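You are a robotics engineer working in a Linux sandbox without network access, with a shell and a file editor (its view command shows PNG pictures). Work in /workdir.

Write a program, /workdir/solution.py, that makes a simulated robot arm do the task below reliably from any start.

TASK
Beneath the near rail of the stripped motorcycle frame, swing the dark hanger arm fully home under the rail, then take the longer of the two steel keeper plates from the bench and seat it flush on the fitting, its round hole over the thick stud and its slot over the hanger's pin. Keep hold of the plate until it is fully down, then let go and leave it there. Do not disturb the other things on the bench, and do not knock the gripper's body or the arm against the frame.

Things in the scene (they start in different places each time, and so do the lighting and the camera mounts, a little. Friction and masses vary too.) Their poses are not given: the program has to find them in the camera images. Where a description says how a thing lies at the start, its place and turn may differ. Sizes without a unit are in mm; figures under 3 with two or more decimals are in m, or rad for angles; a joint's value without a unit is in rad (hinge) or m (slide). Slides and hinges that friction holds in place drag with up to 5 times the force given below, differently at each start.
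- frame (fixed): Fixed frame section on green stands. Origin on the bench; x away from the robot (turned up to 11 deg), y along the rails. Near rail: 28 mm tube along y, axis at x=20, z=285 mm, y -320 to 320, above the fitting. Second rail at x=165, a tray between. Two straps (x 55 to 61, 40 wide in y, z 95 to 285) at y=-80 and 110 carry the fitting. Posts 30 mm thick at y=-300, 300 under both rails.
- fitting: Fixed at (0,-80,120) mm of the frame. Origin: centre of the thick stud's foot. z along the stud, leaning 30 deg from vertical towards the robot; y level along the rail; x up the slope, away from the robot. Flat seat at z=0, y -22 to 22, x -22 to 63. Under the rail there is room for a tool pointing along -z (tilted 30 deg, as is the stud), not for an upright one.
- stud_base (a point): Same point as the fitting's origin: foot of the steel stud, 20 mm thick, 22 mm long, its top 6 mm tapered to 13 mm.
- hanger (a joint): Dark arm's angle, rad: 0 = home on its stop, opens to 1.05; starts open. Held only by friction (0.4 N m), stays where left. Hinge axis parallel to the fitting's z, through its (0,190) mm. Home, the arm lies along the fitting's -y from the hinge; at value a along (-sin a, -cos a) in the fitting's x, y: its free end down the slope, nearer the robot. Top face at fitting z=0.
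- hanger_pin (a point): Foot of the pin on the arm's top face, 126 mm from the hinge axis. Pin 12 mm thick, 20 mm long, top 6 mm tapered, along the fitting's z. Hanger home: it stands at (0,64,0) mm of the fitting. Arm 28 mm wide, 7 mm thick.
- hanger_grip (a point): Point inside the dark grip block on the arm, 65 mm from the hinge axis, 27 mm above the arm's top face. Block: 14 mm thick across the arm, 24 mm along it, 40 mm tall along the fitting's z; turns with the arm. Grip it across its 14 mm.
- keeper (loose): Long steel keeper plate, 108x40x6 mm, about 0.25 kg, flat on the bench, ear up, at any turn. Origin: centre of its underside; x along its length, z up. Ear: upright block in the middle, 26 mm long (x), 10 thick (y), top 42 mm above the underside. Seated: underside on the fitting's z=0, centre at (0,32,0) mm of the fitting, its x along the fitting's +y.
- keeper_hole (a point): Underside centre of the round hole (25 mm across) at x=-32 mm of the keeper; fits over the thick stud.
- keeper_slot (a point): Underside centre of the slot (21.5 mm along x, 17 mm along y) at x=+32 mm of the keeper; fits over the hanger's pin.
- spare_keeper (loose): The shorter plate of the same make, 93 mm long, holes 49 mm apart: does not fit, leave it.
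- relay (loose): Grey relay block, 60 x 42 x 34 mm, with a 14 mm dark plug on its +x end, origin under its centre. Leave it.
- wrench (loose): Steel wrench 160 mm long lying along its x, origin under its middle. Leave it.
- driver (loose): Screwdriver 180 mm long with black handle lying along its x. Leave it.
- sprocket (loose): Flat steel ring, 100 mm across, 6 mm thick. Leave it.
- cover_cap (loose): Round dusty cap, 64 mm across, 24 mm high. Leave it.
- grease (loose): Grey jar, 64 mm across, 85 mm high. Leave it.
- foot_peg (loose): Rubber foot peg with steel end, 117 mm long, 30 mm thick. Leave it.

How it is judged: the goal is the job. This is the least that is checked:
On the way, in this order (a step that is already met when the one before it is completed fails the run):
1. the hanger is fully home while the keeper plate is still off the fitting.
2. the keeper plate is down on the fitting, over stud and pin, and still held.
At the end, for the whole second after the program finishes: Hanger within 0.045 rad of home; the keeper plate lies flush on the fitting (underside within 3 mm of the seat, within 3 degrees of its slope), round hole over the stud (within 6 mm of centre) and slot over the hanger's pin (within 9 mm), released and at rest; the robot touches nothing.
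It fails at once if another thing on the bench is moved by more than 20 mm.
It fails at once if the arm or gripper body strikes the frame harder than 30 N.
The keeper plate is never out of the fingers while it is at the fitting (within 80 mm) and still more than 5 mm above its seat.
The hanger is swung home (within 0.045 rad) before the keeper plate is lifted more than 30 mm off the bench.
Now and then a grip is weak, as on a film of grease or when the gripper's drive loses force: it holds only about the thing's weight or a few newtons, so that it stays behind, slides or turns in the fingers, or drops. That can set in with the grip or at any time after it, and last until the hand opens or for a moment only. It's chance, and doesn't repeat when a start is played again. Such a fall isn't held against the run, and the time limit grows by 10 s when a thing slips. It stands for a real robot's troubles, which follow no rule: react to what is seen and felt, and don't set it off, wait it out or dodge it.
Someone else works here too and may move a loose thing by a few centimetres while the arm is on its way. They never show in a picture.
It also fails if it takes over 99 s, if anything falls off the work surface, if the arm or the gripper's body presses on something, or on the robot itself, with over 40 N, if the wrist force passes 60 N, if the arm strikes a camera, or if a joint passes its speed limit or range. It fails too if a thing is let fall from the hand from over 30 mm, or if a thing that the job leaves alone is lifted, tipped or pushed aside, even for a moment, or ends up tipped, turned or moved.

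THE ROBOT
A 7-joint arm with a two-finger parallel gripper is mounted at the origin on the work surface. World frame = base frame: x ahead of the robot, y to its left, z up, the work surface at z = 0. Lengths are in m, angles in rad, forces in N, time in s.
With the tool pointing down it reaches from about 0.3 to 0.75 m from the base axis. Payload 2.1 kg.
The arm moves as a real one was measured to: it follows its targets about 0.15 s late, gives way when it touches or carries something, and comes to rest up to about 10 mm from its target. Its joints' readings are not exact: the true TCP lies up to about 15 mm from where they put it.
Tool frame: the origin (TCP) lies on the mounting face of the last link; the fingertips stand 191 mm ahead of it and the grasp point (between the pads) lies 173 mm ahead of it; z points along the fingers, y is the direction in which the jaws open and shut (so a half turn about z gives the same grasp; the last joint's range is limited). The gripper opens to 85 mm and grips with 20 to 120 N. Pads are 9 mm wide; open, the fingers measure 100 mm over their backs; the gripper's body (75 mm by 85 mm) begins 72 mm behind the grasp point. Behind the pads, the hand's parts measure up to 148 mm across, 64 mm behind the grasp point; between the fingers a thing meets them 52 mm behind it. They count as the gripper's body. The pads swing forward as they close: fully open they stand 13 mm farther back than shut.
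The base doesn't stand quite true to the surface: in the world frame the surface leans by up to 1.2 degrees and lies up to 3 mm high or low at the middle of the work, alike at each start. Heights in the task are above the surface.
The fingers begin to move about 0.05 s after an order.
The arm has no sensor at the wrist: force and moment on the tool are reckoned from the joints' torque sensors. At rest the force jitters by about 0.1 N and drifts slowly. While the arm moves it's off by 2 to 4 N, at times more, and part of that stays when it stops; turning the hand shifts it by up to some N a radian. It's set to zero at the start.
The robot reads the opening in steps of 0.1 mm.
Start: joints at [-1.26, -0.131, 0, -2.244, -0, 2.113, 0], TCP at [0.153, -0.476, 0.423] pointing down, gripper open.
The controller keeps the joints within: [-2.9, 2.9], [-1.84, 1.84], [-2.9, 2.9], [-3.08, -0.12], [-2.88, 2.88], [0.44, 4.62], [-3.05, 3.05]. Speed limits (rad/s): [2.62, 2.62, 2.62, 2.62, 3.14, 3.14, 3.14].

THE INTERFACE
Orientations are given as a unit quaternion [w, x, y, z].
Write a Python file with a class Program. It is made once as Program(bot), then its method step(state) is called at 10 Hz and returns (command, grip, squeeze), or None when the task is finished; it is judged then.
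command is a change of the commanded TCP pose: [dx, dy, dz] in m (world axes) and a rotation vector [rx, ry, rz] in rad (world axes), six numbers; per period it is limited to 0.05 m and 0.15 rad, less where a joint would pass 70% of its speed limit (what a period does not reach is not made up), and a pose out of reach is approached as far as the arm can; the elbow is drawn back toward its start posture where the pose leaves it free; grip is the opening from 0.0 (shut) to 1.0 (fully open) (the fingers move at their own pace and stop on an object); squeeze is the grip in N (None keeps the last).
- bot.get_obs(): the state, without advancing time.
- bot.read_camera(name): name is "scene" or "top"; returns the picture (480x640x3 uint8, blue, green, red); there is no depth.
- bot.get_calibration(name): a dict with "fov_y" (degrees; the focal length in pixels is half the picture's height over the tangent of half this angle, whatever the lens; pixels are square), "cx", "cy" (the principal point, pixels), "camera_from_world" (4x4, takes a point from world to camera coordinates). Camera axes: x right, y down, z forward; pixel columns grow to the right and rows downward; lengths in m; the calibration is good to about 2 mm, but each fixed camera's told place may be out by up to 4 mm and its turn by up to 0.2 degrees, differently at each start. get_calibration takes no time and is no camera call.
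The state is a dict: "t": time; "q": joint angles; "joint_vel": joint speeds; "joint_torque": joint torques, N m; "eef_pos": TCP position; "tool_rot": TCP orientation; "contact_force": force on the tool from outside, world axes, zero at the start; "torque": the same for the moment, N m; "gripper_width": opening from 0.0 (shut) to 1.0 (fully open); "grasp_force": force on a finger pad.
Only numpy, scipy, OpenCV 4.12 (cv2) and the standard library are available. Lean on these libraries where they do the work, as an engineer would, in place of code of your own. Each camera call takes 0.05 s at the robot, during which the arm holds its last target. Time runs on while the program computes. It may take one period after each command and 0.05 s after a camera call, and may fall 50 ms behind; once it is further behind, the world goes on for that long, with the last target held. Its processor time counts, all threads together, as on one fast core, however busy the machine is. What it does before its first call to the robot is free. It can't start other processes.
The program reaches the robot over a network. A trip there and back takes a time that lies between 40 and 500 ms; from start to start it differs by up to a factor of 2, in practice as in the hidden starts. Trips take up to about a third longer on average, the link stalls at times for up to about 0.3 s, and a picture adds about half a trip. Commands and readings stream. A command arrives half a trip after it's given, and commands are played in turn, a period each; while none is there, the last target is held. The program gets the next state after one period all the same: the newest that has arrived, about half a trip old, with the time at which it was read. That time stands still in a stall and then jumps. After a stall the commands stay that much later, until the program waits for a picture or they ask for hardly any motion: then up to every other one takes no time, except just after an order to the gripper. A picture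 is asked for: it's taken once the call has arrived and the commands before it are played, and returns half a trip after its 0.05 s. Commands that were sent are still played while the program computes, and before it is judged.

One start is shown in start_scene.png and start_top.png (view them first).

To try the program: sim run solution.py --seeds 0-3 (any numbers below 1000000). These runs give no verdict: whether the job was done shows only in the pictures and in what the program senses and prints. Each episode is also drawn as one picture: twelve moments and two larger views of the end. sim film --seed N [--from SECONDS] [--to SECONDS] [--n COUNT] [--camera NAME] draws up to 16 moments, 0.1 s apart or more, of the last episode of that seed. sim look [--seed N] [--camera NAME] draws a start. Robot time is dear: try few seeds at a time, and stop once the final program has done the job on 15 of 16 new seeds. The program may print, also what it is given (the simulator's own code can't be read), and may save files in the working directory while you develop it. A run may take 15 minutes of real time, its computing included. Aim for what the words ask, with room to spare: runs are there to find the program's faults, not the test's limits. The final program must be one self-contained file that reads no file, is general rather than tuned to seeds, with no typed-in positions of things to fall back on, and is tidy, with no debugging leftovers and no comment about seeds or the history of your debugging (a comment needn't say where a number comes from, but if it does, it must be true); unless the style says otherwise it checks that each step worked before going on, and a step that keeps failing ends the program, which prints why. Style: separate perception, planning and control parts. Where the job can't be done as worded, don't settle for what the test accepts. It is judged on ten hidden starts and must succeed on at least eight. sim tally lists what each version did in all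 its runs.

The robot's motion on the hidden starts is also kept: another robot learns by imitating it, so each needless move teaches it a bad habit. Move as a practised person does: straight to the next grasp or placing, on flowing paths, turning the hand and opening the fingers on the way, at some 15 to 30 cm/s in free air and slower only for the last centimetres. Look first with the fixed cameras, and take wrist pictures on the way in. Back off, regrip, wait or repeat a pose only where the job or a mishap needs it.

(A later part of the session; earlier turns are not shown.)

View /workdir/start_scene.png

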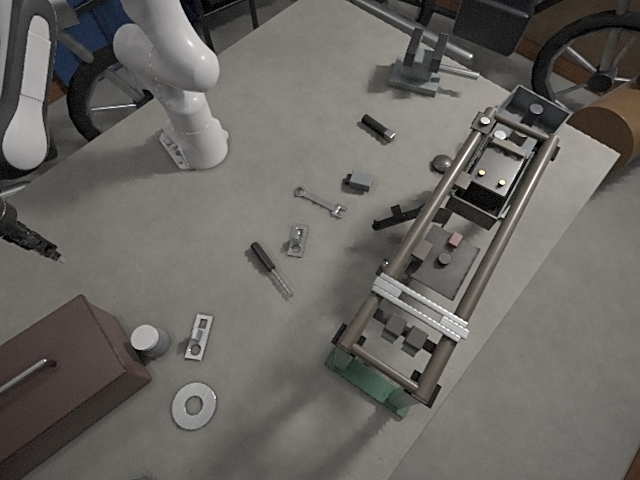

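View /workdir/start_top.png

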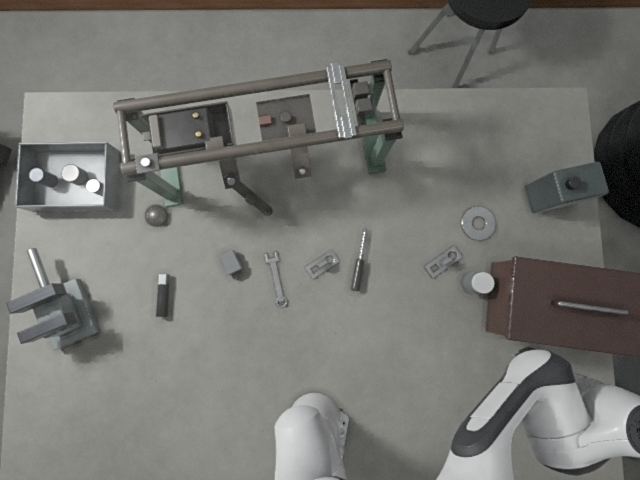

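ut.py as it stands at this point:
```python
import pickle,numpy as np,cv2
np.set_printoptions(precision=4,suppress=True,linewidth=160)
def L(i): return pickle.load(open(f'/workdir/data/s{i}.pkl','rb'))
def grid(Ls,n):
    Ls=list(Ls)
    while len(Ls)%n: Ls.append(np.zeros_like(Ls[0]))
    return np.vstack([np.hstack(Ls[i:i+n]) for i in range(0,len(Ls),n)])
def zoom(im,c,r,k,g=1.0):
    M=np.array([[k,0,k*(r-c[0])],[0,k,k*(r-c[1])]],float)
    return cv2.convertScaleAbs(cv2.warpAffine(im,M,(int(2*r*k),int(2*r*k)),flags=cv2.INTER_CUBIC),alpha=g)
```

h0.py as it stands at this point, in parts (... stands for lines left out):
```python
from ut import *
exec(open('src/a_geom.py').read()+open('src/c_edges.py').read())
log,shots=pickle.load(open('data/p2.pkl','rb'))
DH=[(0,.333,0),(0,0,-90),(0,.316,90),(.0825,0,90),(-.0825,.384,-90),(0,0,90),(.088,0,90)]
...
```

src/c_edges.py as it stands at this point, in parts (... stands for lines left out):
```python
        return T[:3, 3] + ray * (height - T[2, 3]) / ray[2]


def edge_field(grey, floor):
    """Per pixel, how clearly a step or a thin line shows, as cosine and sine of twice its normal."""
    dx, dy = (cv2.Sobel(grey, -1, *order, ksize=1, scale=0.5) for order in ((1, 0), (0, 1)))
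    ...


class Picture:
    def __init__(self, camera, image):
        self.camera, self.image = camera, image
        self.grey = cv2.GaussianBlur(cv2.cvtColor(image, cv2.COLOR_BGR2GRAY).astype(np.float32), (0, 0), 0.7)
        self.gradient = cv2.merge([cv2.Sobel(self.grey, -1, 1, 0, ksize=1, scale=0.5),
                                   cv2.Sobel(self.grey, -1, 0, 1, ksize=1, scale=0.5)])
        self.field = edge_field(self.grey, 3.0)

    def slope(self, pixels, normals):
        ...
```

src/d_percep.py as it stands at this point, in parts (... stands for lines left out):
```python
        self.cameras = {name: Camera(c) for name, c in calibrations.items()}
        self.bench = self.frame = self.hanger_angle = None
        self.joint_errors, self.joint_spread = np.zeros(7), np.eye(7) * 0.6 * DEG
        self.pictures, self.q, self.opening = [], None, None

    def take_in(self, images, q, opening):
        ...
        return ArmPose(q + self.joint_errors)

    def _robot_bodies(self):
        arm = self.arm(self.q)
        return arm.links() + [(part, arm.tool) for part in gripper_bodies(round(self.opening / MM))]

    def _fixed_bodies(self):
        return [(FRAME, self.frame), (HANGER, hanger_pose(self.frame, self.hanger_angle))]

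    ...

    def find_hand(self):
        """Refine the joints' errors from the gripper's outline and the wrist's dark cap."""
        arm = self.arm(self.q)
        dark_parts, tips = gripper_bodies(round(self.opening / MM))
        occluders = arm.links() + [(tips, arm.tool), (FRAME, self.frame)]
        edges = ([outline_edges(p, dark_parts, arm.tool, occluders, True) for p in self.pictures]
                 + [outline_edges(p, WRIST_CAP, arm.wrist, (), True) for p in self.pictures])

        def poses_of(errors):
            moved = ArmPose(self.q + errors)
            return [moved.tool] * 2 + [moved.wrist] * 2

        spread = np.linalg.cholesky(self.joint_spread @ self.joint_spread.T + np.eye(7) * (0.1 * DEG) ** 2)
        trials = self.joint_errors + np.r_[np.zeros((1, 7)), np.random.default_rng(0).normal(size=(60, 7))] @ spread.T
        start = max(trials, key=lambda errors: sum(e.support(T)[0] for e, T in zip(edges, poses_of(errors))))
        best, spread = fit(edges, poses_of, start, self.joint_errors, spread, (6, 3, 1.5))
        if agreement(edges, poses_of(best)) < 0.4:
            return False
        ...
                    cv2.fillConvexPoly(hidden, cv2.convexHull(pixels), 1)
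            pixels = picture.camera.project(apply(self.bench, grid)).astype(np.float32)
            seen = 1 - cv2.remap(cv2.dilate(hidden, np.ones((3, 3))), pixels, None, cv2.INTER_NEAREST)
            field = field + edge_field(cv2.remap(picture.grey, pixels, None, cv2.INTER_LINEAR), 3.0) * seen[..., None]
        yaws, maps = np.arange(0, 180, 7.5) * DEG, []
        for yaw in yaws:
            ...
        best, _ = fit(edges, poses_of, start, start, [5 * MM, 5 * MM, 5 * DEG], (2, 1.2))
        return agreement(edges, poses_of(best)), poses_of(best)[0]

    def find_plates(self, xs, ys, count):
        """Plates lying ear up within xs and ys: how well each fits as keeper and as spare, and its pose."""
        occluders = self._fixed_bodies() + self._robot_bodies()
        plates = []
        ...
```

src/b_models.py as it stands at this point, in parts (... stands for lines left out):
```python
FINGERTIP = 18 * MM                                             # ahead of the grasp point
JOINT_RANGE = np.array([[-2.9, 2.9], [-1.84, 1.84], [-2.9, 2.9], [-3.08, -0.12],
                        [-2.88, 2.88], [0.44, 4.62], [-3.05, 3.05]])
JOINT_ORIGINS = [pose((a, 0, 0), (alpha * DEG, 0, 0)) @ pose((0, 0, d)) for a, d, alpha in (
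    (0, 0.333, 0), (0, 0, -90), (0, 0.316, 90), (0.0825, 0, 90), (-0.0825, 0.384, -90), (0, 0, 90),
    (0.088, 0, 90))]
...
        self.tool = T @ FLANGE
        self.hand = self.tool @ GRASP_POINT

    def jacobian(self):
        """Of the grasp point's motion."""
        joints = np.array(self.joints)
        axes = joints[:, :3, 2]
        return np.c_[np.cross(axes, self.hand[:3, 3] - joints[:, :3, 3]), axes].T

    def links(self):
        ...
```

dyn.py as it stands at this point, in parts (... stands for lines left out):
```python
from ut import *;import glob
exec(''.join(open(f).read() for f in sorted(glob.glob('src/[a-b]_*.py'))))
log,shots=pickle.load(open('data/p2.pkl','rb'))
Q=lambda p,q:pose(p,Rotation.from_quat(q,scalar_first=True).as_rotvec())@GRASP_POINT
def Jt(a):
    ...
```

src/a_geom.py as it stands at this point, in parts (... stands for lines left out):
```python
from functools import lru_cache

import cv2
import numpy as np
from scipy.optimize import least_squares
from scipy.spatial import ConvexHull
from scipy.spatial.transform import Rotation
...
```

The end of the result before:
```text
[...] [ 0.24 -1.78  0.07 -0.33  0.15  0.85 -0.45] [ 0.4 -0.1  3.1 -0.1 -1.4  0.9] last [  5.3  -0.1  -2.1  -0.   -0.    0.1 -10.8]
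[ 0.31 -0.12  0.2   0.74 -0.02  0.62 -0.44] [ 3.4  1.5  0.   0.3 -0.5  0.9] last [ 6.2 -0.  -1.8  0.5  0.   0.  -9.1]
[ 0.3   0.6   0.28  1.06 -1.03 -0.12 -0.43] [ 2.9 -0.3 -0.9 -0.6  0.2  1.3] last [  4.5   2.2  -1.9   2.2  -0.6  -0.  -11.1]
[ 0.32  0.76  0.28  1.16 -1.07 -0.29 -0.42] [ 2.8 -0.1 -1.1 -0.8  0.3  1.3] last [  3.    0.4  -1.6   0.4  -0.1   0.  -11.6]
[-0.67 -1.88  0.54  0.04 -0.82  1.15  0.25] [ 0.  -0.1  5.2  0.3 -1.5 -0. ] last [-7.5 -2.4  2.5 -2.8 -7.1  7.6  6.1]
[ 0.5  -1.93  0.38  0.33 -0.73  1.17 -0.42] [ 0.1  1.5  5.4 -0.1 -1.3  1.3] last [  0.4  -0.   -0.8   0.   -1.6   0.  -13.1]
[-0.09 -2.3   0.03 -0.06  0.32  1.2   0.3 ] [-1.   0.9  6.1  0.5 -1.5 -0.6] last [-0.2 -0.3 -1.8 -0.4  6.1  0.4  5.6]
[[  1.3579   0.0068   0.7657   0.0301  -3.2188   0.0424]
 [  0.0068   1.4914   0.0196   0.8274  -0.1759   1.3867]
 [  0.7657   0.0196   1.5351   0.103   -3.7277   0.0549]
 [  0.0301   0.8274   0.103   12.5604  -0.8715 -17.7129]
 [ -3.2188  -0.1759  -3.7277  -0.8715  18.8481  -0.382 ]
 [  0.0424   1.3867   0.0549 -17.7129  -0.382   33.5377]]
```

```bash
cd /workdir; python3 - <<'E'
s=open('src/c_edges.py').read()
s=s.replace('''    def __init__(self, camera, image):
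        self.camera, self.image = camera, image
''','''    """A camera's picture, and the joint readings when it was taken."""

    def __init__(self, camera, image, q):
        self.camera, self.image, self.q = camera, image, q
''').replace("edge_field(self.grey, 3.0)","edge_field(self.grey)").replace("def edge_field(grey, floor):","def edge_field(grey, floor=3.0):")
open('src/c_edges.py','w').write(s)

s=open('src/d_percep.py').read()
s=s.replace("cv2.INTER_LINEAR), 3.0) * seen","cv2.INTER_LINEAR)) * seen")
a=s.index("        self.pictures, self.q, self.opening");b=s.index("    def _fixed_bodies")
s=s[:a]+'''        self.pictures, self.opening = [], None

    def take_in(self, shots, opening):
        """shots gives each camera's image and the joint readings that go with it."""
        self.pictures = [Picture(camera, *shots[name]) for name, camera in self.cameras.items()]
        self.opening = opening

    def arm(self, q):
        return ArmPose(q + self.joint_errors)

    def _robot_bodies(self):
        return robot_bodies(self.arm(self.pictures[-1].q), self.opening)

'''+s[b:]
s=s.replace("_fixed_bodies","fixed_bodies")
a=s.index("        arm = self.arm(self.q)\n        dark_parts");b=s.index("        spread = np.linalg.cholesky(self.joint")
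s=s[:a]+'''        dark_parts, tips = gripper_bodies(round(self.opening / MM))
        edges = []
        for picture in self.pictures:
            arm = self.arm(picture.q)
            occluders = arm.links() + [(tips, arm.tool), (FRAME, self.frame)]
            edges += [outline_edges(picture, dark_parts, arm.tool, occluders, True),
                      outline_edges(picture, WRIST_CAP, arm.wrist, (), True)]

        def poses_of(errors):
            arms = [ArmPose(picture.q + errors) for picture in self.pictures]
            return [T for arm in arms for T in (arm.tool, arm.wrist)]

'''+s[b:]
a=s.index("    def find_plates")
s=s[:a]+'''    def find_keeper(self, near=None, within=0.07):
        """The pose of the long plate lying ear up on the bench, near a place or anywhere in reach; or None."""
        occluders = self.fixed_bodies() + self._robot_bodies()
        if near is None:
            candidates = self._plate_candidates((0.25, 0.72), (-0.48, 0.48), occluders, 6)
        else:
            xs, ys = near[:2, None] + (-within, within)
            candidates = self._plate_candidates(xs, ys, occluders, 2)
        best_score, best = 0.42, None
        for x, y, yaw in candidates:
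            starts = [np.array([x, y, yaw + flip]) for flip in (0, np.pi)]
            score, T = max((self._fit_plate(KEEPER, s, occluders) for s in starts), key=lambda f: f[0])
            if score > best_score and all(self._fit_plate(SPARE, s, occluders)[0] < score for s in starts):
                best_score, best = score, T
        return best

    def find_held_keeper(self, expected):
        """The keeper's pose in the hand, where it may have slid or turned between the pads; or None."""
        hands = [self.arm(picture.q).hand for picture in self.pictures]
        occluders = self.fixed_bodies() + self._robot_bodies()
        ear = pose((0, 0, 28 * MM))

        def in_hand(p):
            return expected @ ear @ pose(p[:3], p[3:]) @ inverse(ear)

        def poses_of(p):
            return [hand @ in_hand(p) for hand in hands]

        def refine(start):
            edges = [plate_edges(p, KEEPER, T, occluders) for p, T in zip(self.pictures, poses_of(start))]
            nearby = [start + (x, 0, z, 0, 0, 0) for x in np.arange(-6, 7, 2) * MM for z in (-3 * MM, 0, 3 * MM)]
            first = max(nearby, key=lambda p: agreement(edges, poses_of(p)))
            spread = [4 * MM, 1 * MM, 2 * MM, 1 * DEG, 1.5 * DEG, 1.5 * DEG]
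            best, _ = fit(edges, poses_of, first, start, spread, (2, 1.2))
            return agreement(edges, poses_of(best)), in_hand(best)

        score, found = refine(np.zeros(6))
        return score, found
'''
open('src/d_percep.py','w').write(s)

s=open('src/b_models.py').read()
s+='''

def robot_bodies(arm, opening):
    return arm.links() + [(part, arm.tool) for part in gripper_bodies(round(opening / MM))]
'''
s=s.replace('''    def jacobian(self):
        """Of the grasp point's motion."""''','''    def jacobian(self, T):
        """Of the motion of a pose T that is fixed to the tool."""''').replace("np.cross(axes, self.hand[:3, 3] -","np.cross(axes, T[:3, 3] -")
s=s.replace("JOINT_ORIGINS = [","JOINT_SPEEDS = np.array([2.62, 2.62, 2.62, 2.62, 3.14, 3.14, 3.14])\nJOINT_ORIGINS = [")
open('src/b_models.py','w').write(s)
E
cat > src/e_plan.py <<'E'


# ----------------------------------------------------------------------------------------------
# Planning: grasps, viewpoints and smooth paths of the grasp point that keep clear of the frame
# ----------------------------------------------------------------------------------------------

PERIOD = 0.1
OPENING = 36 * MM                   # of the jaws whenever they are empty
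FREE_SPEED, NEAR_SPEED, SEATING_SPEED = 0.28, 0.09, 0.035
TURN_SPEED = 1.3
ACCELERATION = 0.7
CLEARANCE = 12 * MM
DOWNWARD = pose(rotvec=(np.pi, 0, 0))
HALF_TURNS = (np.eye(4), planar(0, 0, np.pi))


def surface_points(solids, spacing=15 * MM):
    ends = Body(solids).ends
    points = np.r_[sample_segments(ends[:, 0], ends[:, 1], spacing)[0], ends[:, 0], ends[:, 1]]
    return points[np.unique((points / (spacing / 2)).round(), axis=0, return_index=True)[1]]


HAND_POINTS = apply(inverse(GRASP_POINT), surface_points(
    LAST_LINK.solids + [cylinder((0, 0, -185), (0, 0, -55), 46), cylinder((0, 0, 0), (0, 0, 62), 42),
                        np.r_[box((-20, 20), (-67, 67), (68, 82)), box((-20, 20), (-51, 51), (128,))],
                        box((-11, 11), (-32, 32), (128, 166)), box((-7, 7), (-25, 25), (166, 191))]))
WRIST_POINTS = surface_points(WRIST.solids, 25 * MM)
FOREARM_POINTS = surface_points(FOREARM.solids, 30 * MM)
KEEPER_POINTS = surface_points([box((-54, 54), (-20, 20), (0, 6))])


def backed_off(T, distance):
    """A hand pose drawn back along its fingers."""
    return T @ pose((0, 0, -distance))


def to_coordinates(T, spin_near):
    """A hand pose as position, tilt from the vertical, and spin about the fingers."""
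    tilt = unit(np.cross((0, 0, -1), T[:3, 2])) * np.arccos(np.clip(-T[2, 2], -1, 1))
    upright = pose(rotvec=-tilt) @ T
    spin = np.arctan2(upright[1, 0], upright[0, 0])
    return np.r_[T[:3, 3], tilt[:2], spin_near + (spin - spin_near + np.pi) % (2 * np.pi) - np.pi]


def from_coordinates(c):
    return pose(c[:3], (c[3], c[4], 0)) @ planar(0, 0, c[5]) @ DOWNWARD


class Path:
    """Hand poses a period apart, with the joint angles expected at its end and its least clearance."""

    def __init__(self, poses, q, clearance):
        self.poses, self.q, self.clearance = poses, q, clearance


class Planner:
    def __init__(self, world, rest_posture):
        self.world, self.rest_posture = world, rest_posture

    def _joints_along(self, q, poses):
        """The arm along hand poses, the elbow drawn to its rest posture as the robot's controller does."""
        arm, arms = ArmPose(q), []
        for T in poses:
            for pull in (0.1, 0.0):
                J = arm.jacobian(arm.hand)
                drift = pull * (self.rest_posture - arm.q)
                wanted = difference(T, arm.hand) - J @ drift
                arm = ArmPose(arm.q + drift + J.T @ np.linalg.solve(J @ J.T + 1e-4 * np.eye(6), wanted))
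            arms.append(arm)
        return arms

    def _clearance(self, points, with_hanger=True):
        points = apply(inverse(self.world.frame), points)
        points = points[(points[:, 0] > -0.16) & (points[:, 2] < 0.36)]
        gaps = [FRAME.distance(points[points[:, 0] > -0.07]).min(initial=0.04)]
        if with_hanger:
            hanger = hanger_pose(np.eye(4), self.world.hanger_angle)
            gaps.append(HANGER.distance(apply(inverse(hanger), points)).min(initial=0.04))
        return min(gaps)

    def path(self, q, start, legs, load=None, ignore_near=None):
        """Time a chain of Bezier legs, each a list of further control poses and a top speed.

        load is the keeper's pose in the hand, if it is carried. Points within reach of the fingers of
        the place ignore_near are not checked for clearance. Returns None if the joints can't follow.
        """
        first = to_coordinates(start, 0.0)
        for winding in (0, 1):
            coordinates, limits, last = [first], [], first
            for controls, speed in legs:
                knots = [last]
                for T in controls:
                    knots.append(to_coordinates(T, knots[-1][5]))
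                    turn = knots[-1][5] - knots[-2][5]
                    if winding and abs(turn) > 60 * DEG:
                        knots[-1][5] -= np.sign(turn) * 2 * np.pi
                count = int(np.abs(np.diff(knots, axis=0) / ([0.025] * 3 + [0.2] * 3)).max(axis=1).sum()) + 4
                coordinates += list(BPoly(np.array(knots)[:, None], [0, 1])(np.linspace(0, 1, count + 1)[1:]))
                limits += [speed] * count
                last = knots[-1]
            arms = self._joints_along(q, [from_coordinates(c) for c in coordinates])
            joints = np.array([arm.q for arm in arms])
            slack = np.minimum(joints - JOINT_RANGE[:, 0], JOINT_RANGE[:, 1] - joints)
            if (slack >= np.minimum(slack[0], [0.1, 0.1, 0.1, 0.04, 0.1, 0.1, 0.15]) - 0.01).all():
                break
        else:
            return None
        points = []
        for arm in arms:
            points += [apply(arm.hand, HAND_POINTS), apply(arm.wrist, WRIST_POINTS), apply(arm.forearm, FOREARM_POINTS)]
            if load is not None:
                points.append(apply(arm.hand @ load, KEEPER_POINTS))
        points = np.concatenate(points)
        if ignore_near is not None:
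            points = points[np.linalg.norm(points - ignore_near, axis=1) > 0.07]
        return Path(self._timed(np.array(coordinates), joints, np.array(limits)), joints[-1], self._clearance(points))

    @staticmethod
    def _timed(coordinates, joints, limits):
        steps = np.diff(coordinates, axis=0)
        lengths = np.max([np.linalg.norm(steps[:, :3], axis=1),
                          np.linalg.norm(steps[:, 3:], axis=1) * FREE_SPEED / TURN_SPEED,
                          np.abs(np.diff(joints, axis=0) / (0.5 * JOINT_SPEEDS)).max(axis=1) * FREE_SPEED], axis=0)
        along = np.r_[0, np.cumsum(lengths + 1e-6)]
        s = np.linspace(0, along[-1], 150)
        caps = np.interp(s, along[1:], limits)
        caps[[0, -1]] = 0
        speeds = np.sqrt((caps ** 2 + 2 * ACCELERATION * np.abs(s[:, None] - s)).min(axis=1))
        times = np.r_[0, np.cumsum(2 * np.diff(s) / (speeds[1:] + speeds[:-1]))]
        ticks = np.linspace(0, times[-1], int(np.ceil(times[-1] / PERIOD)) + 1)[1:]
        return [from_coordinates(c) for c in PchipInterpolator(along, coordinates)(np.interp(ticks, times, s))]

    def transfer(self, q, start, goal, leave=0.0, arrive=0.0, load=None, ignore_near=None):
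        """A flowing path that first backs straight off by leave and ends with a straight arrive.

        It swings out from the frame no more than its clearance needs.
        """
        outward, up = -self.world.frame[:3, 0], np.array([0, 0, 1.0])
        left, entry = backed_off(start, leave), backed_off(goal, arrive)
        span = np.linalg.norm(entry[:3, 3] - left[:3, 3])
        best = None
        for detour in (0.0, 0.04, 0.09, 0.16):
            handles = []
            for T, straight in ((left, leave), (entry, arrive)):
                handle = backed_off(T, min(0.35 * span, 0.04) * (straight > 0))
                height = apply(inverse(self.world.bench), handle[:3, 3])[2]
                lift = max(0.0, min(0.13, 0.03 + 0.7 * span) - height)
                handles.append(displaced(handle, np.r_[outward * detour + up * lift, 0, 0, 0]))
            legs = ([([left], 2 * NEAR_SPEED)] * (leave > 0) + [(handles + [entry], FREE_SPEED)]
                    + [([goal], NEAR_SPEED)] * (arrive > 0))
            path = self.path(q, start, legs, load, ignore_near)
            if path and (best is None or path.clearance > best.clearance + 2 * MM):
                best = path
            elif best:
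                break
            if best and best.clearance > CLEARANCE:
                break
        return best

    def hanger_grasp(self, angle, half_turn):
        return (hanger_pose(self.world.frame, angle) @ pose(HANGER_GRIP) @ planar(0, 0, 90 * DEG)
                @ DOWNWARD @ half_turn)

    def keeper_grasps(self, keeper):
        """Hand poses on the ear that clear the frame, the most upright first, in pairs a half turn apart."""
        leans = sorted(((pitch * DEG, roll * DEG) for pitch in (0, -15, 15, -28, 28, -40, 40)
                        for roll in (0, -10, 10, -20, 20, -30, 30)),
                       key=lambda lean: abs(lean[0]) + 2.2 * abs(lean[1]))
        tight = []
        for pitch, roll in leans:
            tips = PLATE_TOP + 5 * MM + 7 * MM * abs(np.sin(pitch)) + (OPENING / 2 + 5 * MM) * abs(np.sin(roll))
            middle = (tips + 42 * MM) / 2
            lean = pose((0, 0, middle), (roll, 0, 0)) @ pose(rotvec=(0, pitch, 0)) @ DOWNWARD
            grasp = keeper @ backed_off(lean, FINGERTIP - (middle - tips) / -lean[2, 2])
            pair = [grasp @ half_turn for half_turn in HALF_TURNS]
            gaps = [self._clearance(np.concatenate([apply(backed_off(T, d), HAND_POINTS) for d in (0, 0.025, 0.05)]))
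                    for T in pair]
            if max(gaps) > CLEARANCE:
                yield [T for T, gap in zip(pair, gaps) if gap > CLEARANCE]
            else:
                tight += zip(gaps, pair)
        yield from ([T] for gap, T in sorted(tight, key=lambda t: -t[0])[:6] if gap > 2 * MM)

    def showing_pose(self, in_hand):
        """The hand pose at which both cameras see the held keeper, just short of the fitting."""
        return self.world.frame @ SEATED @ pose((0, 22 * MM, 58 * MM)) @ inverse(in_hand)

    def carry(self, q, start, in_hand):
        return self.transfer(q, start, self.showing_pose(in_hand), leave=0.025, load=in_hand)

    def pick(self, q, start, keeper, leave=0.0, ignore_near=None):
        """The grasp on the keeper from which it can be carried to the fitting soonest, and the path to it."""
        for pair in self.keeper_grasps(keeper):
            options = []
            for grasp in pair:
                reach = self.transfer(q, start, grasp, leave, 0.04, ignore_near=ignore_near)
                onward = reach and self.carry(reach.q, grasp, pinched(keeper, grasp))
                if onward and min(reach.clearance, onward.clearance) > 2 * MM:
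                    options.append((len(reach.poses) + len(onward.poses), grasp, reach))
            if options:
                return min(options, key=lambda option: option[0])[1:]
        return None, None

    def viewpoint(self, q, grasp, keeper):
        """The hand pose nearest the approach to the grasp that leaves the keeper in the cameras' view."""
        outward, sideways = -self.world.frame[:3, 0], self.world.frame[:3, 1]
        spots = apply(keeper, KEEPER_POINTS * (1.2, 1.5, 1))
        eyes = [camera.eye for camera in self.world.cameras.values()]

        def in_view(bodies, eye):
            return ~np.any([body.hides(apply(inverse(T), spots), apply(inverse(T), eye)) for body, T in bodies], axis=0)

        open_to = [in_view(self.world.fixed_bodies(), eye) for eye in eyes]
        options = []
        for out, side in ((0, 0), (0.04, 0), (0.02, 0.05), (0.02, -0.05), (0.08, 0), (0.05, 0.09), (0.05, -0.09),
                          (0.12, 0), (0.1, 0.12), (0.1, -0.12)):
            T = displaced(backed_off(grasp, 0.07), np.r_[out * outward + side * sideways, 0, 0, 0])
            T[2, 3] = max(T[2, 3], keeper[2, 3] + (0.125 if out else 0.08))
            if out and self._clearance(apply(T, HAND_POINTS)) < CLEARANCE:
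                continue
            robot = robot_bodies(self._joints_along(q, [T] * 2)[-1], OPENING)
            shares = [np.mean(clear & in_view(robot, eye)) for clear, eye in zip(open_to, eyes)]
            options.append((max(shares) + 0.3 * min(shares), T))
            if options[-1][0] > 0.85:
                break
        return max(options, key=lambda option: option[0])[1]

    def seating(self, q, start, in_hand):
        """From above the fitting onto the stud's axis, and down it to a little below the seat."""
        def at(height):
            return self.world.frame @ SEATED @ pose((0, 0, height)) @ inverse(in_hand)

        legs = [([at(48 * MM), at(36 * MM)], NEAR_SPEED), ([at(-25 * MM)], SEATING_SPEED)]
        return self.path(q, start, legs)


def pinched(keeper, hand):
    """The keeper's pose in the hand once the jaws have squared its ear up between them."""
    T = inverse(hand) @ keeper
    pivot = pose((0, 0, 28 * MM))
    centred = T @ pivot
    across = np.array([0, np.sign(T[1, 1]), 0])
    square = Rotation.align_vectors([across], [T[:3, 1]])[0].as_rotvec()
    return displaced(centred, np.r_[0, -centred[1, 3], 0, square]) @ inverse(pivot)
E
sed -i 's/^from scipy.optimize/from scipy.interpolate import BPoly, PchipInterpolator\n&/; s/^from functools/from collections import deque\n&/' src/a_geom.py
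cat > src/f_ctrl.py <<'E'


# ----------------------------------------------------------------------------------------------
# Control: brings the soft arm's true grasp point onto the wanted poses
# ----------------------------------------------------------------------------------------------

TOOL_STIFFNESS = np.diag([750.0] * 3 + [15.0] * 3)
JOINT_STIFFNESS = np.diag([40.0, 30, 50, 25, 35, 25, 10])
JOINT_FRICTION = np.array([0.25, 1.0, 0.25, 0.6, 0.5, 0.5, 0.3])
LAG = 3                             # periods from a command to the reading that shows it
SQUEEZE = 70.0
KEEPER_WEIGHT = 2.5


class Servo:
    """Turns wanted hand poses into commands.

    Joint friction and known loads are offset through a model of the arm's compliance; what remains
    is learnt from the readings during slow, free motion.
    """

    def __init__(self, world, state):
        self.world, self.state = world, None
        self.sense(state)
        self.commanded = ArmPose(state["q"]).tool
        self.grip = OPENING
        self.slip = np.zeros(7)
        self.bias, self.offset = np.zeros(6), np.zeros(6)
        self.wanted = self.hand
        self.history = deque([(self.wanted, self.bias)] * (LAG + 4), LAG + 4)

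    def sense(self, state):
        self.fresh = self.state is None or state["t"] > self.state["t"]
        self.state = state
        self.arm = self.world.arm(state["q"])
        self.hand, self.q = self.arm.hand, self.arm.q
        self.force = np.array(state["contact_force"])
        self.opening = state["gripper_width"] * STROKE

    def anchor(self):
        """Make the pose at which the hand rests the wanted one, without moving the arm."""
        self.sense(self.state)
        self.wanted = self.hand
        self.bias = difference(self.commanded @ GRASP_POINT, ArmPose(self.state["q"]).hand) - self.offset
        self.history.extend([(self.wanted, self.bias)] * self.history.maxlen)

    def _give(self):
        """How far the grasp point yields to torques at the joints, and its Jacobian."""
        at_tool, J = self.arm.jacobian(self.arm.tool), self.arm.jacobian(self.hand)
        return J @ inverse(at_tool.T @ TOOL_STIFFNESS @ at_tool + JOINT_STIFFNESS), J

    def stiffness_along(self, direction):
        give, J = self._give()
        return 1 / (direction @ (give @ J.T)[:3, :3] @ direction)

    def _learn(self):
        """Update the bias from the miss across the path; along it, the miss is mostly delay."""
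        scale = np.array([1, 1, 1, 0.15, 0.15, 0.15])
        then, bias_then = self.history[-LAG]
        travel = difference(self.history[-LAG + 1][0], self.history[-LAG - 2][0]) * scale / (3 * PERIOD)
        speed = np.linalg.norm(travel)
        if self.fresh and speed < 1.2 * NEAR_SPEED:
            miss = (difference(then, self.hand) + bias_then - self.bias) * scale
            miss -= travel * (travel @ miss) / (speed ** 2 + 0.008 ** 2)
            self.bias = self.bias + 0.3 * np.clip(miss, -6 * MM, 6 * MM) / scale

    def command(self, wanted=None, push=(0, 0, 0), learn=True):
        """One period's order: go to a hand pose, exerting a force in world axes."""
        wanted = self.wanted if wanted is None else wanted
        if learn:
            self._learn()
        give, J = self._give()
        turn = J.T @ np.linalg.solve(J @ J.T + 1e-3 * np.eye(6), difference(wanted, self.wanted))
        self.slip = np.clip(self.slip + turn / (0.4 * DEG), -1, 1)
        self.offset = give @ (JOINT_FRICTION * self.slip + J[:3].T @ push)
        self.wanted = wanted
        self.history.append((wanted, self.bias))
        reading_error = difference(ArmPose(self.state["q"]).hand, self.hand)
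        target = displaced(wanted, reading_error + self.offset + self.bias) @ inverse(GRASP_POINT)
        step = difference(target, self.commanded)
        step /= max(1.0, np.linalg.norm(step[:3]) / 0.048, np.linalg.norm(step[3:]) / 0.148)
        self.commanded = displaced(self.commanded, step)
        return step, self.grip / STROKE, SQUEEZE
E
cat > src/g_task.py <<'E'


# ----------------------------------------------------------------------------------------------
# The job
# ----------------------------------------------------------------------------------------------

class Mishap(Exception):
    """A step did not work, and may be tried again."""


class Program:
    def __init__(self, bot):
        self.bot = bot
        self.world = Perception({name: bot.get_calibration(name) for name in ("top", "scene")})
        state = bot.get_obs()
        self.servo = Servo(self.world, state)
        self.planner = Planner(self.world, np.array(state["q"]))
        self.keeper = None          # its pose on the bench when last seen
        self.in_hand = None         # its pose in the hand while it is held
        self.orders = self.job()

    def step(self, state):
        self.servo.sense(state)
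        return next(self.orders, None)

    def job(self):
        world, servo, planner = self.world, self.servo, self.planner
        self.take_pictures()
        assert world.find_frame()
        world.hanger_angle = world.find_hanger()
        self.keeper = world.find_keeper()
        self.note('start', world.frame[:3, 3], world.hanger_angle, self.keeper[:3, 3])
        yield from self.close_hanger()
        yield from self.pick_keeper()
        yield from self.seat_keeper()

    def take_pictures(self):
        shots = {}
        for name in self.world.cameras:
            image = self.bot.read_camera(name)
            self.servo.sense(self.bot.get_obs())
            shots[name] = image, self.servo.state["q"]
        self.world.take_in(shots, self.servo.opening)

    def weight(self):
        return np.array([0, 0, 0 if self.in_hand is None else KEEPER_WEIGHT])

    def hold(self, periods, learn=True):
        for _ in range(periods):
            yield self.servo.command(push=self.weight(), learn=learn)

    def follow(self, path):
        if path is None:
            raise Mishap("no path")
        self.note('path', len(path.poses), path.clearance)
        for T in path.poses:
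            yield self.servo.command(T, self.weight())

    def look(self):
        yield from self.hold(2)
        self.take_pictures()
        before = self.servo.hand
        ok = self.world.find_hand()
        self.servo.anchor()
        self.note('hand', ok, difference(self.servo.hand, before)[:3] * 1e3, self.world.joint_errors / DEG)

    def arrive(self):
        for _ in range(10):
            if np.linalg.norm(self.servo.hand[:3, 3] - self.servo.wanted[:3, 3]) < 4 * MM:
                break
            yield from self.hold(1)
        self.note('arrive', _, (inverse(self.servo.wanted) @ self.servo.hand)[:3, 3] * 1e3)

    def shut_on(self, thickness):
        servo = self.servo
        servo.grip = 0.0
        for _ in range(15):
            before = servo.opening
            yield from self.hold(1, learn=False)
            if servo.fresh and servo.state["grasp_force"] > 10 and abs(servo.opening - before) < 1.5 * MM:
                break
        self.note('shut', _, servo.opening, servo.state['grasp_force'], (inverse(servo.wanted) @ servo.hand)[:3, 3] * 1e3)

    def let_go(self):
        servo = self.servo
        servo.grip = OPENING
        for _ in range(15):
            yield from self.hold(1, learn=False)
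            if servo.opening > 20 * MM:
                break

    def close_hanger(self):
        world, servo, planner = self.world, self.servo, self.planner
        options = []
        for half_turn in HALF_TURNS:
            above = backed_off(planner.hanger_grasp(world.hanger_angle, half_turn), 0.06)
            path = planner.transfer(servo.q, servo.wanted, above)
            if path:
                options.append((len(path.poses), path, half_turn))
        _, path, half_turn = min(options, key=lambda option: option[0])
        yield from self.follow(path)
        yield from self.look()
        grasp = planner.hanger_grasp(world.hanger_angle, half_turn)
        yield from self.follow(planner.transfer(servo.q, servo.wanted, grasp, arrive=0.035, ignore_near=grasp[:3, 3]))
        yield from self.arrive()
        yield from self.shut_on(BLOCK_THICKNESS)
        yield from self.swing(half_turn)
        yield from self.let_go()
        world.hanger_angle = 0.0

    def swing(self, half_turn):
        """Push the gripped hanger along its arc until it stands still under a rising force."""
        servo, radius = self.servo, -HANGER_GRIP[1]
        to_hinge = inverse(self.world.frame @ HINGE)
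        goal, recent = self.world.hanger_angle, deque(maxlen=4)
        while True:
            x, y, z = apply(to_hinge, servo.hand[:3, 3])
            angle = np.arctan2(-x, -y)
            speed = np.interp(angle, (0.1, 0.35), (0.04, 0.08))
            goal -= servo.fresh * speed * PERIOD / radius
            ahead = max(goal, angle - LAG * PERIOD * speed / radius, 0.0)
            homeward = hanger_pose(self.world.frame, ahead)[:3, 0]
            push = homeward * (ahead - goal) * radius * servo.stiffness_along(homeward)
            resistance = -servo.force @ hanger_pose(self.world.frame, angle)[:3, 0]
            self.note('swing', angle, np.hypot(x, y), z, ahead, np.linalg.norm(push), resistance, servo.force @ servo.hand[:3, :3], difference(servo.hand, self.planner.hanger_grasp(angle, half_turn))[3:] / DEG, servo.opening)
            if servo.fresh:
                recent.append((angle, resistance))
            moved, rise = recent[0][0] - angle, resistance - recent[0][1]
            if angle < 0.12 and moved < 0.02 and rise > 3 or resistance > 45 or np.linalg.norm(push) > 60:
                break
            yield servo.command(self.planner.hanger_grasp(ahead, half_turn), push, learn=False)
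        for share in (0.7, 0.35, 0.0):
            yield servo.command(self.planner.hanger_grasp(angle, half_turn), share * push, learn=False)

    def pick_keeper(self):
        world, servo, planner = self.world, self.servo, self.planner
        here = servo.wanted[:3, 3]
        grasp, reach = planner.pick(servo.q, servo.wanted, self.keeper, 0.04, here)
        view = planner.viewpoint(reach.q, grasp, self.keeper)
        self.note('grasp', inverse(self.keeper) @ grasp[:, 2], (inverse(grasp) @ view)[:3, 3])
        yield from self.follow(planner.transfer(servo.q, servo.wanted, view, 0.04, ignore_near=here))
        yield from self.look()
        self.note('hanger', world.find_hanger())
        old = self.keeper
        self.keeper = world.find_keeper(old[:3, 3])
        self.note('keeper', difference(self.keeper, old) * 1e3)
        grasp, reach = planner.pick(servo.q, servo.wanted, self.keeper)
        yield from self.follow(reach)
        yield from self.arrive()
        yield from self.shut_on(EAR_THICKNESS)
        self.in_hand = pinched(self.keeper, servo.hand)

    def seat_keeper(self):
        world, servo, planner = self.world, self.servo, self.planner
        yield from self.follow(planner.carry(servo.q, servo.wanted, self.in_hand))
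        yield from self.look()
        score, found = world.find_held_keeper(self.in_hand)
        self.note('held', score, difference(inverse(self.in_hand) @ found, np.eye(4)) * ([1e3] * 3 + [1 / DEG] * 3))
        self.in_hand = found
        seat = world.frame @ SEATED
        free = servo.force
        for T in planner.seating(servo.q, servo.wanted, self.in_hand).poses:
            off = inverse(seat) @ servo.hand @ self.in_hand
            press = (servo.force - free) @ seat[:3, :3]
            self.note('seat', difference(off, np.eye(4)) * ([1e3] * 3 + [1 / DEG] * 3), (inverse(seat) @ T @ self.in_hand)[2, 3], press, servo.opening, servo.state['grasp_force'])
            if press[2] > 7:
                break
            yield servo.command(T, self.weight(), learn=off[2, 3] > STUD_LENGTH)
        self.take_pictures()
        score, found = world.find_held_keeper(self.in_hand)
        self.note('down', score, difference(inverse(seat) @ servo.hand @ found, np.eye(4)) * ([1e3] * 3 + [1 / DEG] * 3))
        self.in_hand = None
        yield servo.command(servo.hand, learn=False)
        yield from self.let_go()
        away = displaced(backed_off(servo.wanted, 0.07), np.r_[-0.03 * world.frame[:3, 0], 0, 0, 0])
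        yield from self.follow(planner.transfer(servo.q, servo.wanted, away, 0.04, ignore_near=servo.wanted[:3, 3]))
        yield from self.look()
E
cat > devtail.py <<'E'

import pickle as _pk, time as _tm
np.set_printoptions(precision=3,suppress=True,linewidth=200)
_Base=Program
class Program(_Base):
    def __init__(s,bot):
        s._id=int(bot.get_calibration('top')['camera_from_world'][2,3]*1e9);s._rec={'cal':{c:bot.get_calibration(c) for c in('top','scene')},'shots':[],'steps':[],'notes':[]};print('ID',s._id)
        super().__init__(bot)
    def note(s,*a):
        s._rec['notes'].append('%.2f '%s.servo.state['t']+' '.join('%.3f'%x if isinstance(x,float) else str(x) for x in a))
    def take_pictures(s):
        super().take_pictures();w=s.world
        s._rec['shots'].append(dict(t=s.servo.state['t'],shots={c:(p.image,p.q) for c,p in zip(w.cameras,w.pictures)},opening=w.opening,in_hand=s.in_hand,keeper=s.keeper,angle=w.hanger_angle,je=w.joint_errors,js=w.joint_spread))
    def step(s,st):
        t0=_tm.process_time()
        try: r=super().step(st)
        except Exception:
            import traceback;traceback.print_exc();s.note(traceback.format_exc());r=None
        dt=_tm.process_time()-t0
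        if dt>.1: s.note('cpu',dt)
        s._rec['steps'].append((st,s.servo.wanted,s.servo.hand,s.servo.bias,s.servo.offset,r))
        if r is None: s._rec['frame']=s.world.frame;_pk.dump(s._rec,open('/workdir/data/r%d.pkl'%s._id,'wb'))
        return r
E
cat > run.sh <<'E'
#!/bin/bash
cd /workdir; cat src/*.py > solution.py; cat solution.py devtail.py > dev.py
sim run dev.py --seeds $1 > log.txt; python3 - <<'P'
import re,os,pickle
t=open('log.txt').read();print(re.sub(r' *(printed:|ID \d+)\n','',t))
for s,f in re.findall(r'seed (\d+):.*?ID (\d+)',t,re.S):
    if os.path.exists(f'data/r{f}.pkl'):
        os.rename(f'data/r{f}.pkl',f'data/run{s}.pkl');open(f'data/run{s}.txt','w').write('\n'.join(pickle.load(open(f'data/run{s}.pkl','rb'))['notes'])+'\n')
P
E
chmod +x run.sh
cat > tplan.py <<'E'
from ut import *;import time,glob,sys
exec(''.join(open(f).read() for f in sorted(glob.glob('src/*.py'))))
import os
if not os.path.exists('data/worlds.pkl'):
  W={}
  for i in [*range(12),*range(100,140)]:
    d=L(i);P=Perception({c:d[c+'_cal'] for c in('top','scene')});P.take_in({c:(d[c][0],d['obs']['q']) for c in('top','scene')},.036)
    if P.find_frame(): P.hanger_angle=P.find_hanger();k=P.find_keeper();P.pictures=[];W[i]=(P,k)
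  pickle.dump(W,open('data/worlds.pkl','wb'))
W=pickle.load(open('data/worlds.pkl','rb'));q0=L(0)['obs']['q']
log,shots=pickle.load(open('data/p2.pkl','rb'))
pl=Planner(None,q0);arms=pl._joints_along(q0,[pose(p,Rotation.from_quat(q,scalar_first=True).as_rotvec())@GRASP_POINT for _,p,q in log])
for d in shots[1:]:
    k=sum(s['t']<d['obs']['t'] for s,_,_ in log)-2;print((arms[k].q-d['obs']['q']).round(2))
for i,(P,k) in W.items():
    if k is None: print(i,'none');continue
    pl=Planner(P,q0);o=[];t0=time.process_time()
    for h in HALF_TURNS:
        p=pl.transfer(q0,ArmPose(q0).hand,backed_off(pl.hanger_grasp(P.hanger_angle,h),.06))
        if p:o.append((len(p.poses),p,h))
    n,p,h=min(o,key=lambda a:a[0]);t1=time.process_time()
    q=pl._joints_along(p.q,[pl.hanger_grasp(a,h) for a in np.linspace(P.hanger_angle,0,20)])[-1].q;P.hanger_angle=0;st=pl.hanger_grasp(0,h);t2=time.process_time()
    g,r=pl.pick(q,st,k,.04,st[:3,3]);t3=time.process_time()
    if g is None: print(i,'NO GRASP',(inverse(P.frame)@k)[:2,[0,3]].ravel());continue
    v=pl.viewpoint(r.q,g,k);c=pl.carry(r.q,g,pinched(k,g))
    print(i,[a[0] for a in o],round(p.clearance,3),q.round(1),'k',(inverse(P.frame)@k)[:2,3].round(2),'lean',(np.arcsin((inverse(k)@g)[:2,2])/DEG).round(),len(r.poses),round(r.clearance,3),'view',(v-g)[:3,3].round(2),len(c.poses),round(c.clearance,3),c.q.round(1),'cpu',round(t1-t0,2),round(t3-t2,2))
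E
OMP_NUM_THREADS=1 python3 tplan.py
```

```text
[-0.11  0.01  0.11  0.01 -0.02  0.02  0.02]
[-0.24 -0.03  0.24 -0.02  0.05  0.02 -0.05]
[-0.34 -0.03  0.35 -0.02  0.07  0.02 -0.07]
[-0.46 -0.01  0.47  0.    0.07  0.01 -0.07]
[-0.65  0.02  0.64  0.01 -0.05 -0.01  0.02]
[-0.83  0.05  0.82  0.02 -0.11 -0.02  0.06]
[-0.22 -0.03  0.26 -0.03  0.22  0.05 -0.16]
[-0.07 -0.02  0.08 -0.02  0.06  0.03 -0.07]
[ 0.03 -0.02 -0.04 -0.02 -0.05  0.02  0.05]
[-0.74  0.18  0.62 -0.01 -0.05  0.31 -0.19]
[-0.98  0.13  0.92 -0.06  0.2   0.08 -0.39]
[-0.99  0.13  0.92 -0.06  0.2   0.08 -0.39]
[ 0.03  0.21 -0.13  0.22 -0.29  0.12  0.22]
0 [27, 27] 0.029 [-2.2 -0.1  2.2 -2.6 -0.2  3.2 -1.2] k [-0.08  0.18] lean [-0. -0.] 38 0.019 view [-0.03  0.1   0.1 ] 43 0.025 [-0.8 -0.2  0.8 -2.7  0.7  3.   1. ] cpu 0.02 0.11
1 [29, 30] 0.029 [-0.7  0.3  0.7 -2.3 -0.7  3.1 -1.1] k [-0.13  0.34] lean [ 0. -0.] 27 0.019 view [ 0.   -0.    0.07] 25 0.022 [-0.5  0.   0.5 -2.5  0.6  3.  -2.3] cpu 0.02 0.11
2 [33, 32] 0.029 [-1.7 -0.9  1.9 -2.1  1.4  2.6  1. ] k [-0.15 -0.3 ] lean [ 0. -0.] 24 0.019 view [-0.   -0.    0.07] 26 0.024 [-1.9 -0.1  1.9 -2.5  0.1  3.  -1.5] cpu 0.02 0.1
3 [29, 29] 0.029 [-0.5  0.1  0.6 -2.5 -0.9  3.1 -0.7] k [-0.2  -0.37] lean [ 0. -0.] 33 0.019 view [ 0.   -0.    0.07] 19 0.027 [-0.3 -0.2  0.4 -2.7  0.5  3.1 -2. ] cpu 0.02 0.07
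4 [29, 29] 0.029 [-0.7  0.2  0.6 -2.3 -1.1  3.  -0.5] k [-0.21  0.08] lean [ 0. -0.] 22 0.019 view [ 0.   -0.    0.07] 15 0.019 [-0.5 -0.1  0.5 -2.6  0.1  3.1 -1.6] cpu 0.02 0.04
5 [35, 34] 0.029 [-1.5 -0.9  1.9 -2.1  1.3  2.6  1.2] k [-0.09 -0.17] lean [-0. -0.] 19 0.019 view [-0.02  0.05  0.1 ] 38 0.019 [-0.9  0.   1.  -2.4 -0.7  2.9 -0.7] cpu 0.03 0.07
6 [31, 30] 0.029 [-1.5 -0.7  1.8 -2.4  1.4  2.7  0.9] k [-0.14 -0.16] lean [ 0. -0.] 21 0.019 view [-0.   -0.    0.07] 13 0.027 [-1.1 -0.3  1.3 -2.6  1.1  2.9  0.9] cpu 0.02 0.05
7 [24, 23] 0.029 [-0.6 -0.1  0.6 -2.7  1.2  3.   0.3] k [-0.01  0.18] lean [15. 19.] 22 0.019 view [-0.05  0.06  0.09] 35 0.017 [ 0.6 -0.4 -1.1 -2.7  0.3  2.7 -2.5] cpu 0.02 0.25
8 [30, 30] 0.029 [-1.6 -0.1  1.8 -2.6 -0.4  3.2 -1. ] k [-0.07 -0.14] lean [ 0. -0.] 56 0.015 view [-0.06  0.08  0.1 ] 38 0.016 [ 0.2 -0.2 -0.1 -2.8 -0.   3.1 -1.6] cpu 0.02 0.09
9 [33, 32] 0.029 [-1.5 -0.8  1.8 -2.3  1.2  2.7  1.2] k [-0.06 -0.34] lean [-40.  -8.] 35 0.011 view [-0.05  0.05  0.09] 17 0.003 [-1.4 -0.6  1.8 -2.3 -0.3  2.4 -0.6] cpu 0.03 1.45
10 [23, 23] 0.029 [ 1.2 -0.1 -1.4 -2.7 -0.3  3.2 -1.5] k [-0.17  0.42] lean [-0. -0.] 32 0.019 view [ 0.   -0.    0.07] 24 0.013 [-0.6 -0.2  0.3 -2.7  0.9  2.9  0.5] cpu 0.02 0.06
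11 [30, 31] 0.029 [-0.6  0.3  0.5 -2.2 -1.   2.9 -0.6] k [-0.14  0.24] lean [-0. -0.] 22 0.019 view [ 0.   -0.    0.07] 18 0.016 [-0.9  0.   0.7 -2.5 -0.1  3.  -1.4] cpu 0.02 0.05
100 [31, 31] 0.029 [-1.9 -0.2  2.1 -2.5 -0.3  3.1 -0.9] k [-0.12 -0.07] lean [-0. -0.] 25 0.019 view [-0.03  0.1   0.1 ] 11 0.027 [-0.6 -0.2  0.7 -2.7 -0.1  3.1 -1.2] cpu 0.02 0.06
101 none
102 [38, 33] 0.029 [-1.5 -0.9  1.9 -2.1  1.3  2.6  1.2] k [-0.18 -0.37] lean [-0. -0.] 26 0.019 view [-0.04  0.    0.1 ] 24 0.027 [-1.  -0.   1.2 -2.5 -0.6  3.   2.3] cpu 0.03 0.07
103 [24, 24] 0.029 [-0.6  0.   0.5 -2.5  1.   3.1 -2.7] k [-0.1   0.48] lean [ 0. -0.] 27 0.019 view [-0.04 -0.01  0.1 ] 26 0.021 [ 0.  -0.1 -0.3 -2.6  0.8  2.9 -2.7] cpu 0.02 0.12
104 [31, 30] 0.029 [-1.7 -0.8  1.9 -2.2  1.4  2.7  0.9] k [-0.27 -0.29] lean [ 0. -0.] 31 0.019 view [ 0.   -0.    0.07] 18 0.027 [-0.6 -0.   0.5 -2.6 -0.1  3.1 -1.4] cpu 0.02 0.05
105 [34, 33] 0.029 [-1.4 -0.8  1.8 -2.3  1.3  2.7  1.2] k [-0.16  0.16] lean [ 0. -0.] 20 0.019 view [-0.   -0.    0.07] 16 0.014 [-1.1 -0.5  1.5 -2.6  1.1  2.9  1.1] cpu 0.03 0.05
106 [29, 29] 0.029 [-0.7  0.3  0.6 -2.3 -0.8  3.  -1. ] k [-0.21 -0.24] lean [ 0. -0.] 31 0.019 view [-0.04 -0.    0.1 ] 25 0.027 [-0.9  0.1  0.7 -2.5  0.4  3.  -2.1] cpu 0.02 0.06
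107 [31, 30] 0.029 [-1.4 -0.6  1.8 -2.4  1.4  2.8  0.8] k [-0.21 -0.39] lean [-0. -0.] 31 0.019 view [ 0.   -0.    0.07] 27 0.027 [-0.7 -0.2  0.9 -2.7  0.8  3.   1. ] cpu 0.02 0.07
108 [27, 27] 0.029 [-2.1 -0.1  2.2 -2.6 -0.2  3.2 -1.2] k [-0.03  0.02] lean [40.  8.] 37 0.018 view [-0.06  0.07  0.09] 36 0.008 [-2.1  0.7  1.6 -2.6  0.3  2.7  0.7] cpu 0.02 0.14
109 [31, 33] 0.029 [-0.6  0.3  0.5 -2.2 -0.9  2.9 -0.7] k [-0.15 -0.33] lean [ 0. -0.] 25 0.019 view [-0.04  0.    0.1 ] 17 0.027 [-0.9  0.1  0.8 -2.5 -0.1  3.  -1.5] cpu 0.02 0.07
110 [31, 39] 0.029 [-0.5  0.4  0.6 -2.2 -0.9  2.9 -0.8] k [-0.17 -0.19] lean [ 0. -0.] 21 0.019 view [-0.04 -0.    0.1 ] 27 0.027 [-0.5  0.1  0.4 -2.4  0.   3.   1.4] cpu 0.02 0.07
111 [25, 25] 0.029 [-0.7  0.1  0.5 -2.5 -0.6  3.1 -1. ] k [-0.2  -0.19] lean [-0. -0.] 30 0.019 view [ 0.   -0.    0.07] 14 0.027 [-0.6 -0.1  0.4 -2.6  0.7  3.  -2.3] cpu 0.02 0.04
112 [34, 32] 0.029 [-1.5 -0.9  1.8 -2.2  1.2  2.7  1.3] k [-0.12 -0.1 ] lean [-0. -0.] 18 0.019 view [-0.03  0.1   0.1 ] 27 0.024 [-0.8 -0.1  0.9 -2.6 -0.5  3.  -0.8] cpu 0.02 0.11
113 [29, 29] 0.029 [-0.6  0.2  0.6 -2.4 -0.9  3.  -0.7] k [-0.07  0.13] lean [-0. -0.] 27 0.019 view [-0.05  0.09  0.1 ] 22 0.014 [-0.6 -0.1  0.5 -2.6  0.4  3.  -2. ] cpu 0.02 0.05
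114 [25, 25] 0.029 [ 1.8 -0.2 -2.  -2.6 -0.7  3.2 -1.2] k [-0.13  0.17] lean [ 0. -0.] 32 0.019 view [-0.04 -0.    0.1 ] 16 0.015 [-0.6 -0.1  0.4 -2.6  0.9  2.9  0.5] cpu 0.02 0.05
115 none
116 [28, 29] 0.029 [-0.8  0.3  0.7 -2.3 -0.7  3.  -1.2] k [-0.18  0.21] lean [-0. -0.] 25 0.019 view [ 0.   -0.    0.07] 29 0.023 [-0.7  0.1  0.6 -2.4  0.5  3.   0.8] cpu 0.02 0.11
117 [23, 23] 0.029 [-0.9  0.1  0.8 -2.6  0.5  3.2 -2.2] k [-0.12  0.16] lean [-0. -0.] 20 0.019 view [-0.04  0.    0.1 ] 30 0.021 [-0.8 -0.1  0.4 -2.6  0.9  2.9  0.5] cpu 0.02 0.11
118 [31, 30] 0.029 [-1.6 -0.7  1.8 -2.3  1.4  2.7  0.9] k [-0.02 -0.42] lean [ 0. -0.] 29 0.013 view [-0.04  0.    0.1 ] 22 0.013 [-0.5 -0.1  0.5 -2.6 -0.1  3.1 -1.4] cpu 0.02 0.32
119 [39, 34] 0.029 [-1.5 -0.9  1.9 -2.1  1.2  2.6  1.3] k [-0.05 -0.51] lean [ 0. -0.] 31 0.011 view [-0.04  0.01  0.1 ] 23 0.011 [-1.3 -0.6  1.6 -2.4  1.1  2.8  1.2] cpu 0.03 0.27
120 [28, 28] 0.029 [-0.6  0.2  0.6 -2.4 -0.7  3.1 -1.1] k [-0.21  0.28] lean [-0. -0.] 33 0.019 view [-0.   -0.    0.07] 33 0.017 [-0.7 -0.1  0.7 -2.6  0.7  3.   0.8] cpu 0.02 0.06
121 [27, 27] 0.029 [-0.7  0.2  0.6 -2.4 -0.7  3.1 -1. ] k [-0.12  0.19] lean [-0. -0.] 26 0.019 view [ 0.   -0.    0.07] 25 0.023 [-0.7 -0.1  0.6 -2.6  0.7  3.   0.8] cpu 0.02 0.11
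122 [32, 33] 0.029 [-0.5  0.4  0.5 -2.1 -1.   2.9 -0.7] k [-0.16  0.02] lean [ 0. -0.] 20 0.019 view [-0.   -0.    0.07] 15 0.02 [-0.9  0.1  0.8 -2.4 -0.4  3.  -1.2] cpu 0.02 0.04
123 [29, 29] 0.029 [-0.6  0.2  0.6 -2.4 -1.1  3.  -0.5] k [-0.23  0.32] lean [-0. -0.] 26 0.019 view [-0.   -0.    0.07] 21 0.019 [-0.3 -0.1  0.3 -2.7  0.1  3.1 -1.6] cpu 0.02 0.05
124 [27, 27] 0.029 [-0.8  0.3  0.7 -2.4 -0.7  3.1 -1.2] k [-0.18 -0.09] lean [-0. -0.] 34 0.019 view [-0.04 -0.    0.1 ] 23 0.027 [-0.7  0.   0.6 -2.5  0.6  3.  -2.4] cpu 0.02 0.06
125 none
126 [29, 30] 0.029 [-0.7  0.4  0.7 -2.2 -0.7  3.  -1.2] k [-0.17  0.28] lean [ 0. -0.] 25 0.019 view [-0.   -0.    0.07] 23 0.013 [-1.1  0.2  0.9 -2.3  0.   3.  -2. ] cpu 0.02 0.09
127 [25, 24] 0.029 [-0.6  0.   0.7 -2.6  1.   3.1  0.5] k [-0.11  0.21] lean [ 0. -0.] 22 0.019 view [-0.04 -0.01  0.1 ] 31 0.017 [ 0.2 -0.2 -0.4 -2.7  0.7  2.9 -2.6] cpu 0.02 0.12
128 [32, 35] 0.029 [-0.5  0.3  0.5 -2.2 -1.   2.9 -0.6] k [-0.17  0.02] lean [-0. -0.] 21 0.019 view [ 0.   -0.    0.07] 16 0.019 [-0.8  0.1  0.7 -2.4 -0.3  3.  -1.3] cpu 0.02 0.13
129 none
130 [26, 27] 0.029 [-0.9  0.4  0.6 -2.2 -0.7  3.  -1.1] k [-0.34 -0.2 ] lean [ 0. -0.] 32 0.019 view [-0.04  0.    0.1 ] 20 0.027 [-1.1  0.2  0.8 -2.4  0.2  3.  -2. ] cpu 0.02 0.06
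131 none
132 [32, 31] 0.029 [-1.7 -0.8  1.9 -2.2  1.4  2.6  0.9] k [-0.15 -0.  ] lean [ 0. -0.] 16 0.019 view [-0.   -0.    0.07] 32 0.02 [-0.9 -0.   0.8 -2.6 -0.2  3.1 -1.3] cpu 0.02 0.06
134 [28, 28] 0.029 [-0.7  0.2  0.6 -2.4 -0.7  3.1 -1. ] k [-0.2  -0.34] lean [ 0. -0.] 35 0.019 view [-0.04 -0.    0.1 ] 25 0.027 [-0.7 -0.   0.7 -2.5  0.6  3.   0.8] cpu 0.02 0.08
135 [31, 34] 0.029 [-0.5  0.4  0.5 -2.1 -1.   2.8 -0.5] k [-0.12 -0.21] lean [-0. -0.] 22 0.019 view [-0.08  0.01  0.1 ] 21 0.024 [-0.4  0.1  0.3 -2.4 -0.4  3.   2. ] cpu 0.02 0.08
136 none
137 [30, 32] 0.029 [-0.6  0.3  0.6 -2.3 -0.9  3.  -0.9] k [-0.18  0.08] lean [-0. -0.] 23 0.019 view [ 0.   -0.    0.07] 19 0.017 [-0.7  0.   0.6 -2.5  0.3  3.  -2. ] cpu 0.02 0.11
138 [27, 27] 0.029 [-1.   0.3  0.8 -2.4 -0.6  3.1 -1.4] k [-0.12  0.28] lean [-0. -0.] 26 0.019 view [ 0.   -0.    0.07] 20 0.023 [-1.7  0.5  1.4 -2.4 -0.9  2.8 -1.4] cpu 0.02 0.08
139 [32, 31] 0.029 [-1.3 -0.7  1.8 -2.4  1.3  2.8  1.1] k [-0.04 -0.51] lean [ 0. -0.] 31 0.016 view [-0.   -0.    0.07] 29 0.022 [-0.2 -0.3  0.5 -2.8 -0.1  3.1 -1.2] cpu 0.03 0.22
```

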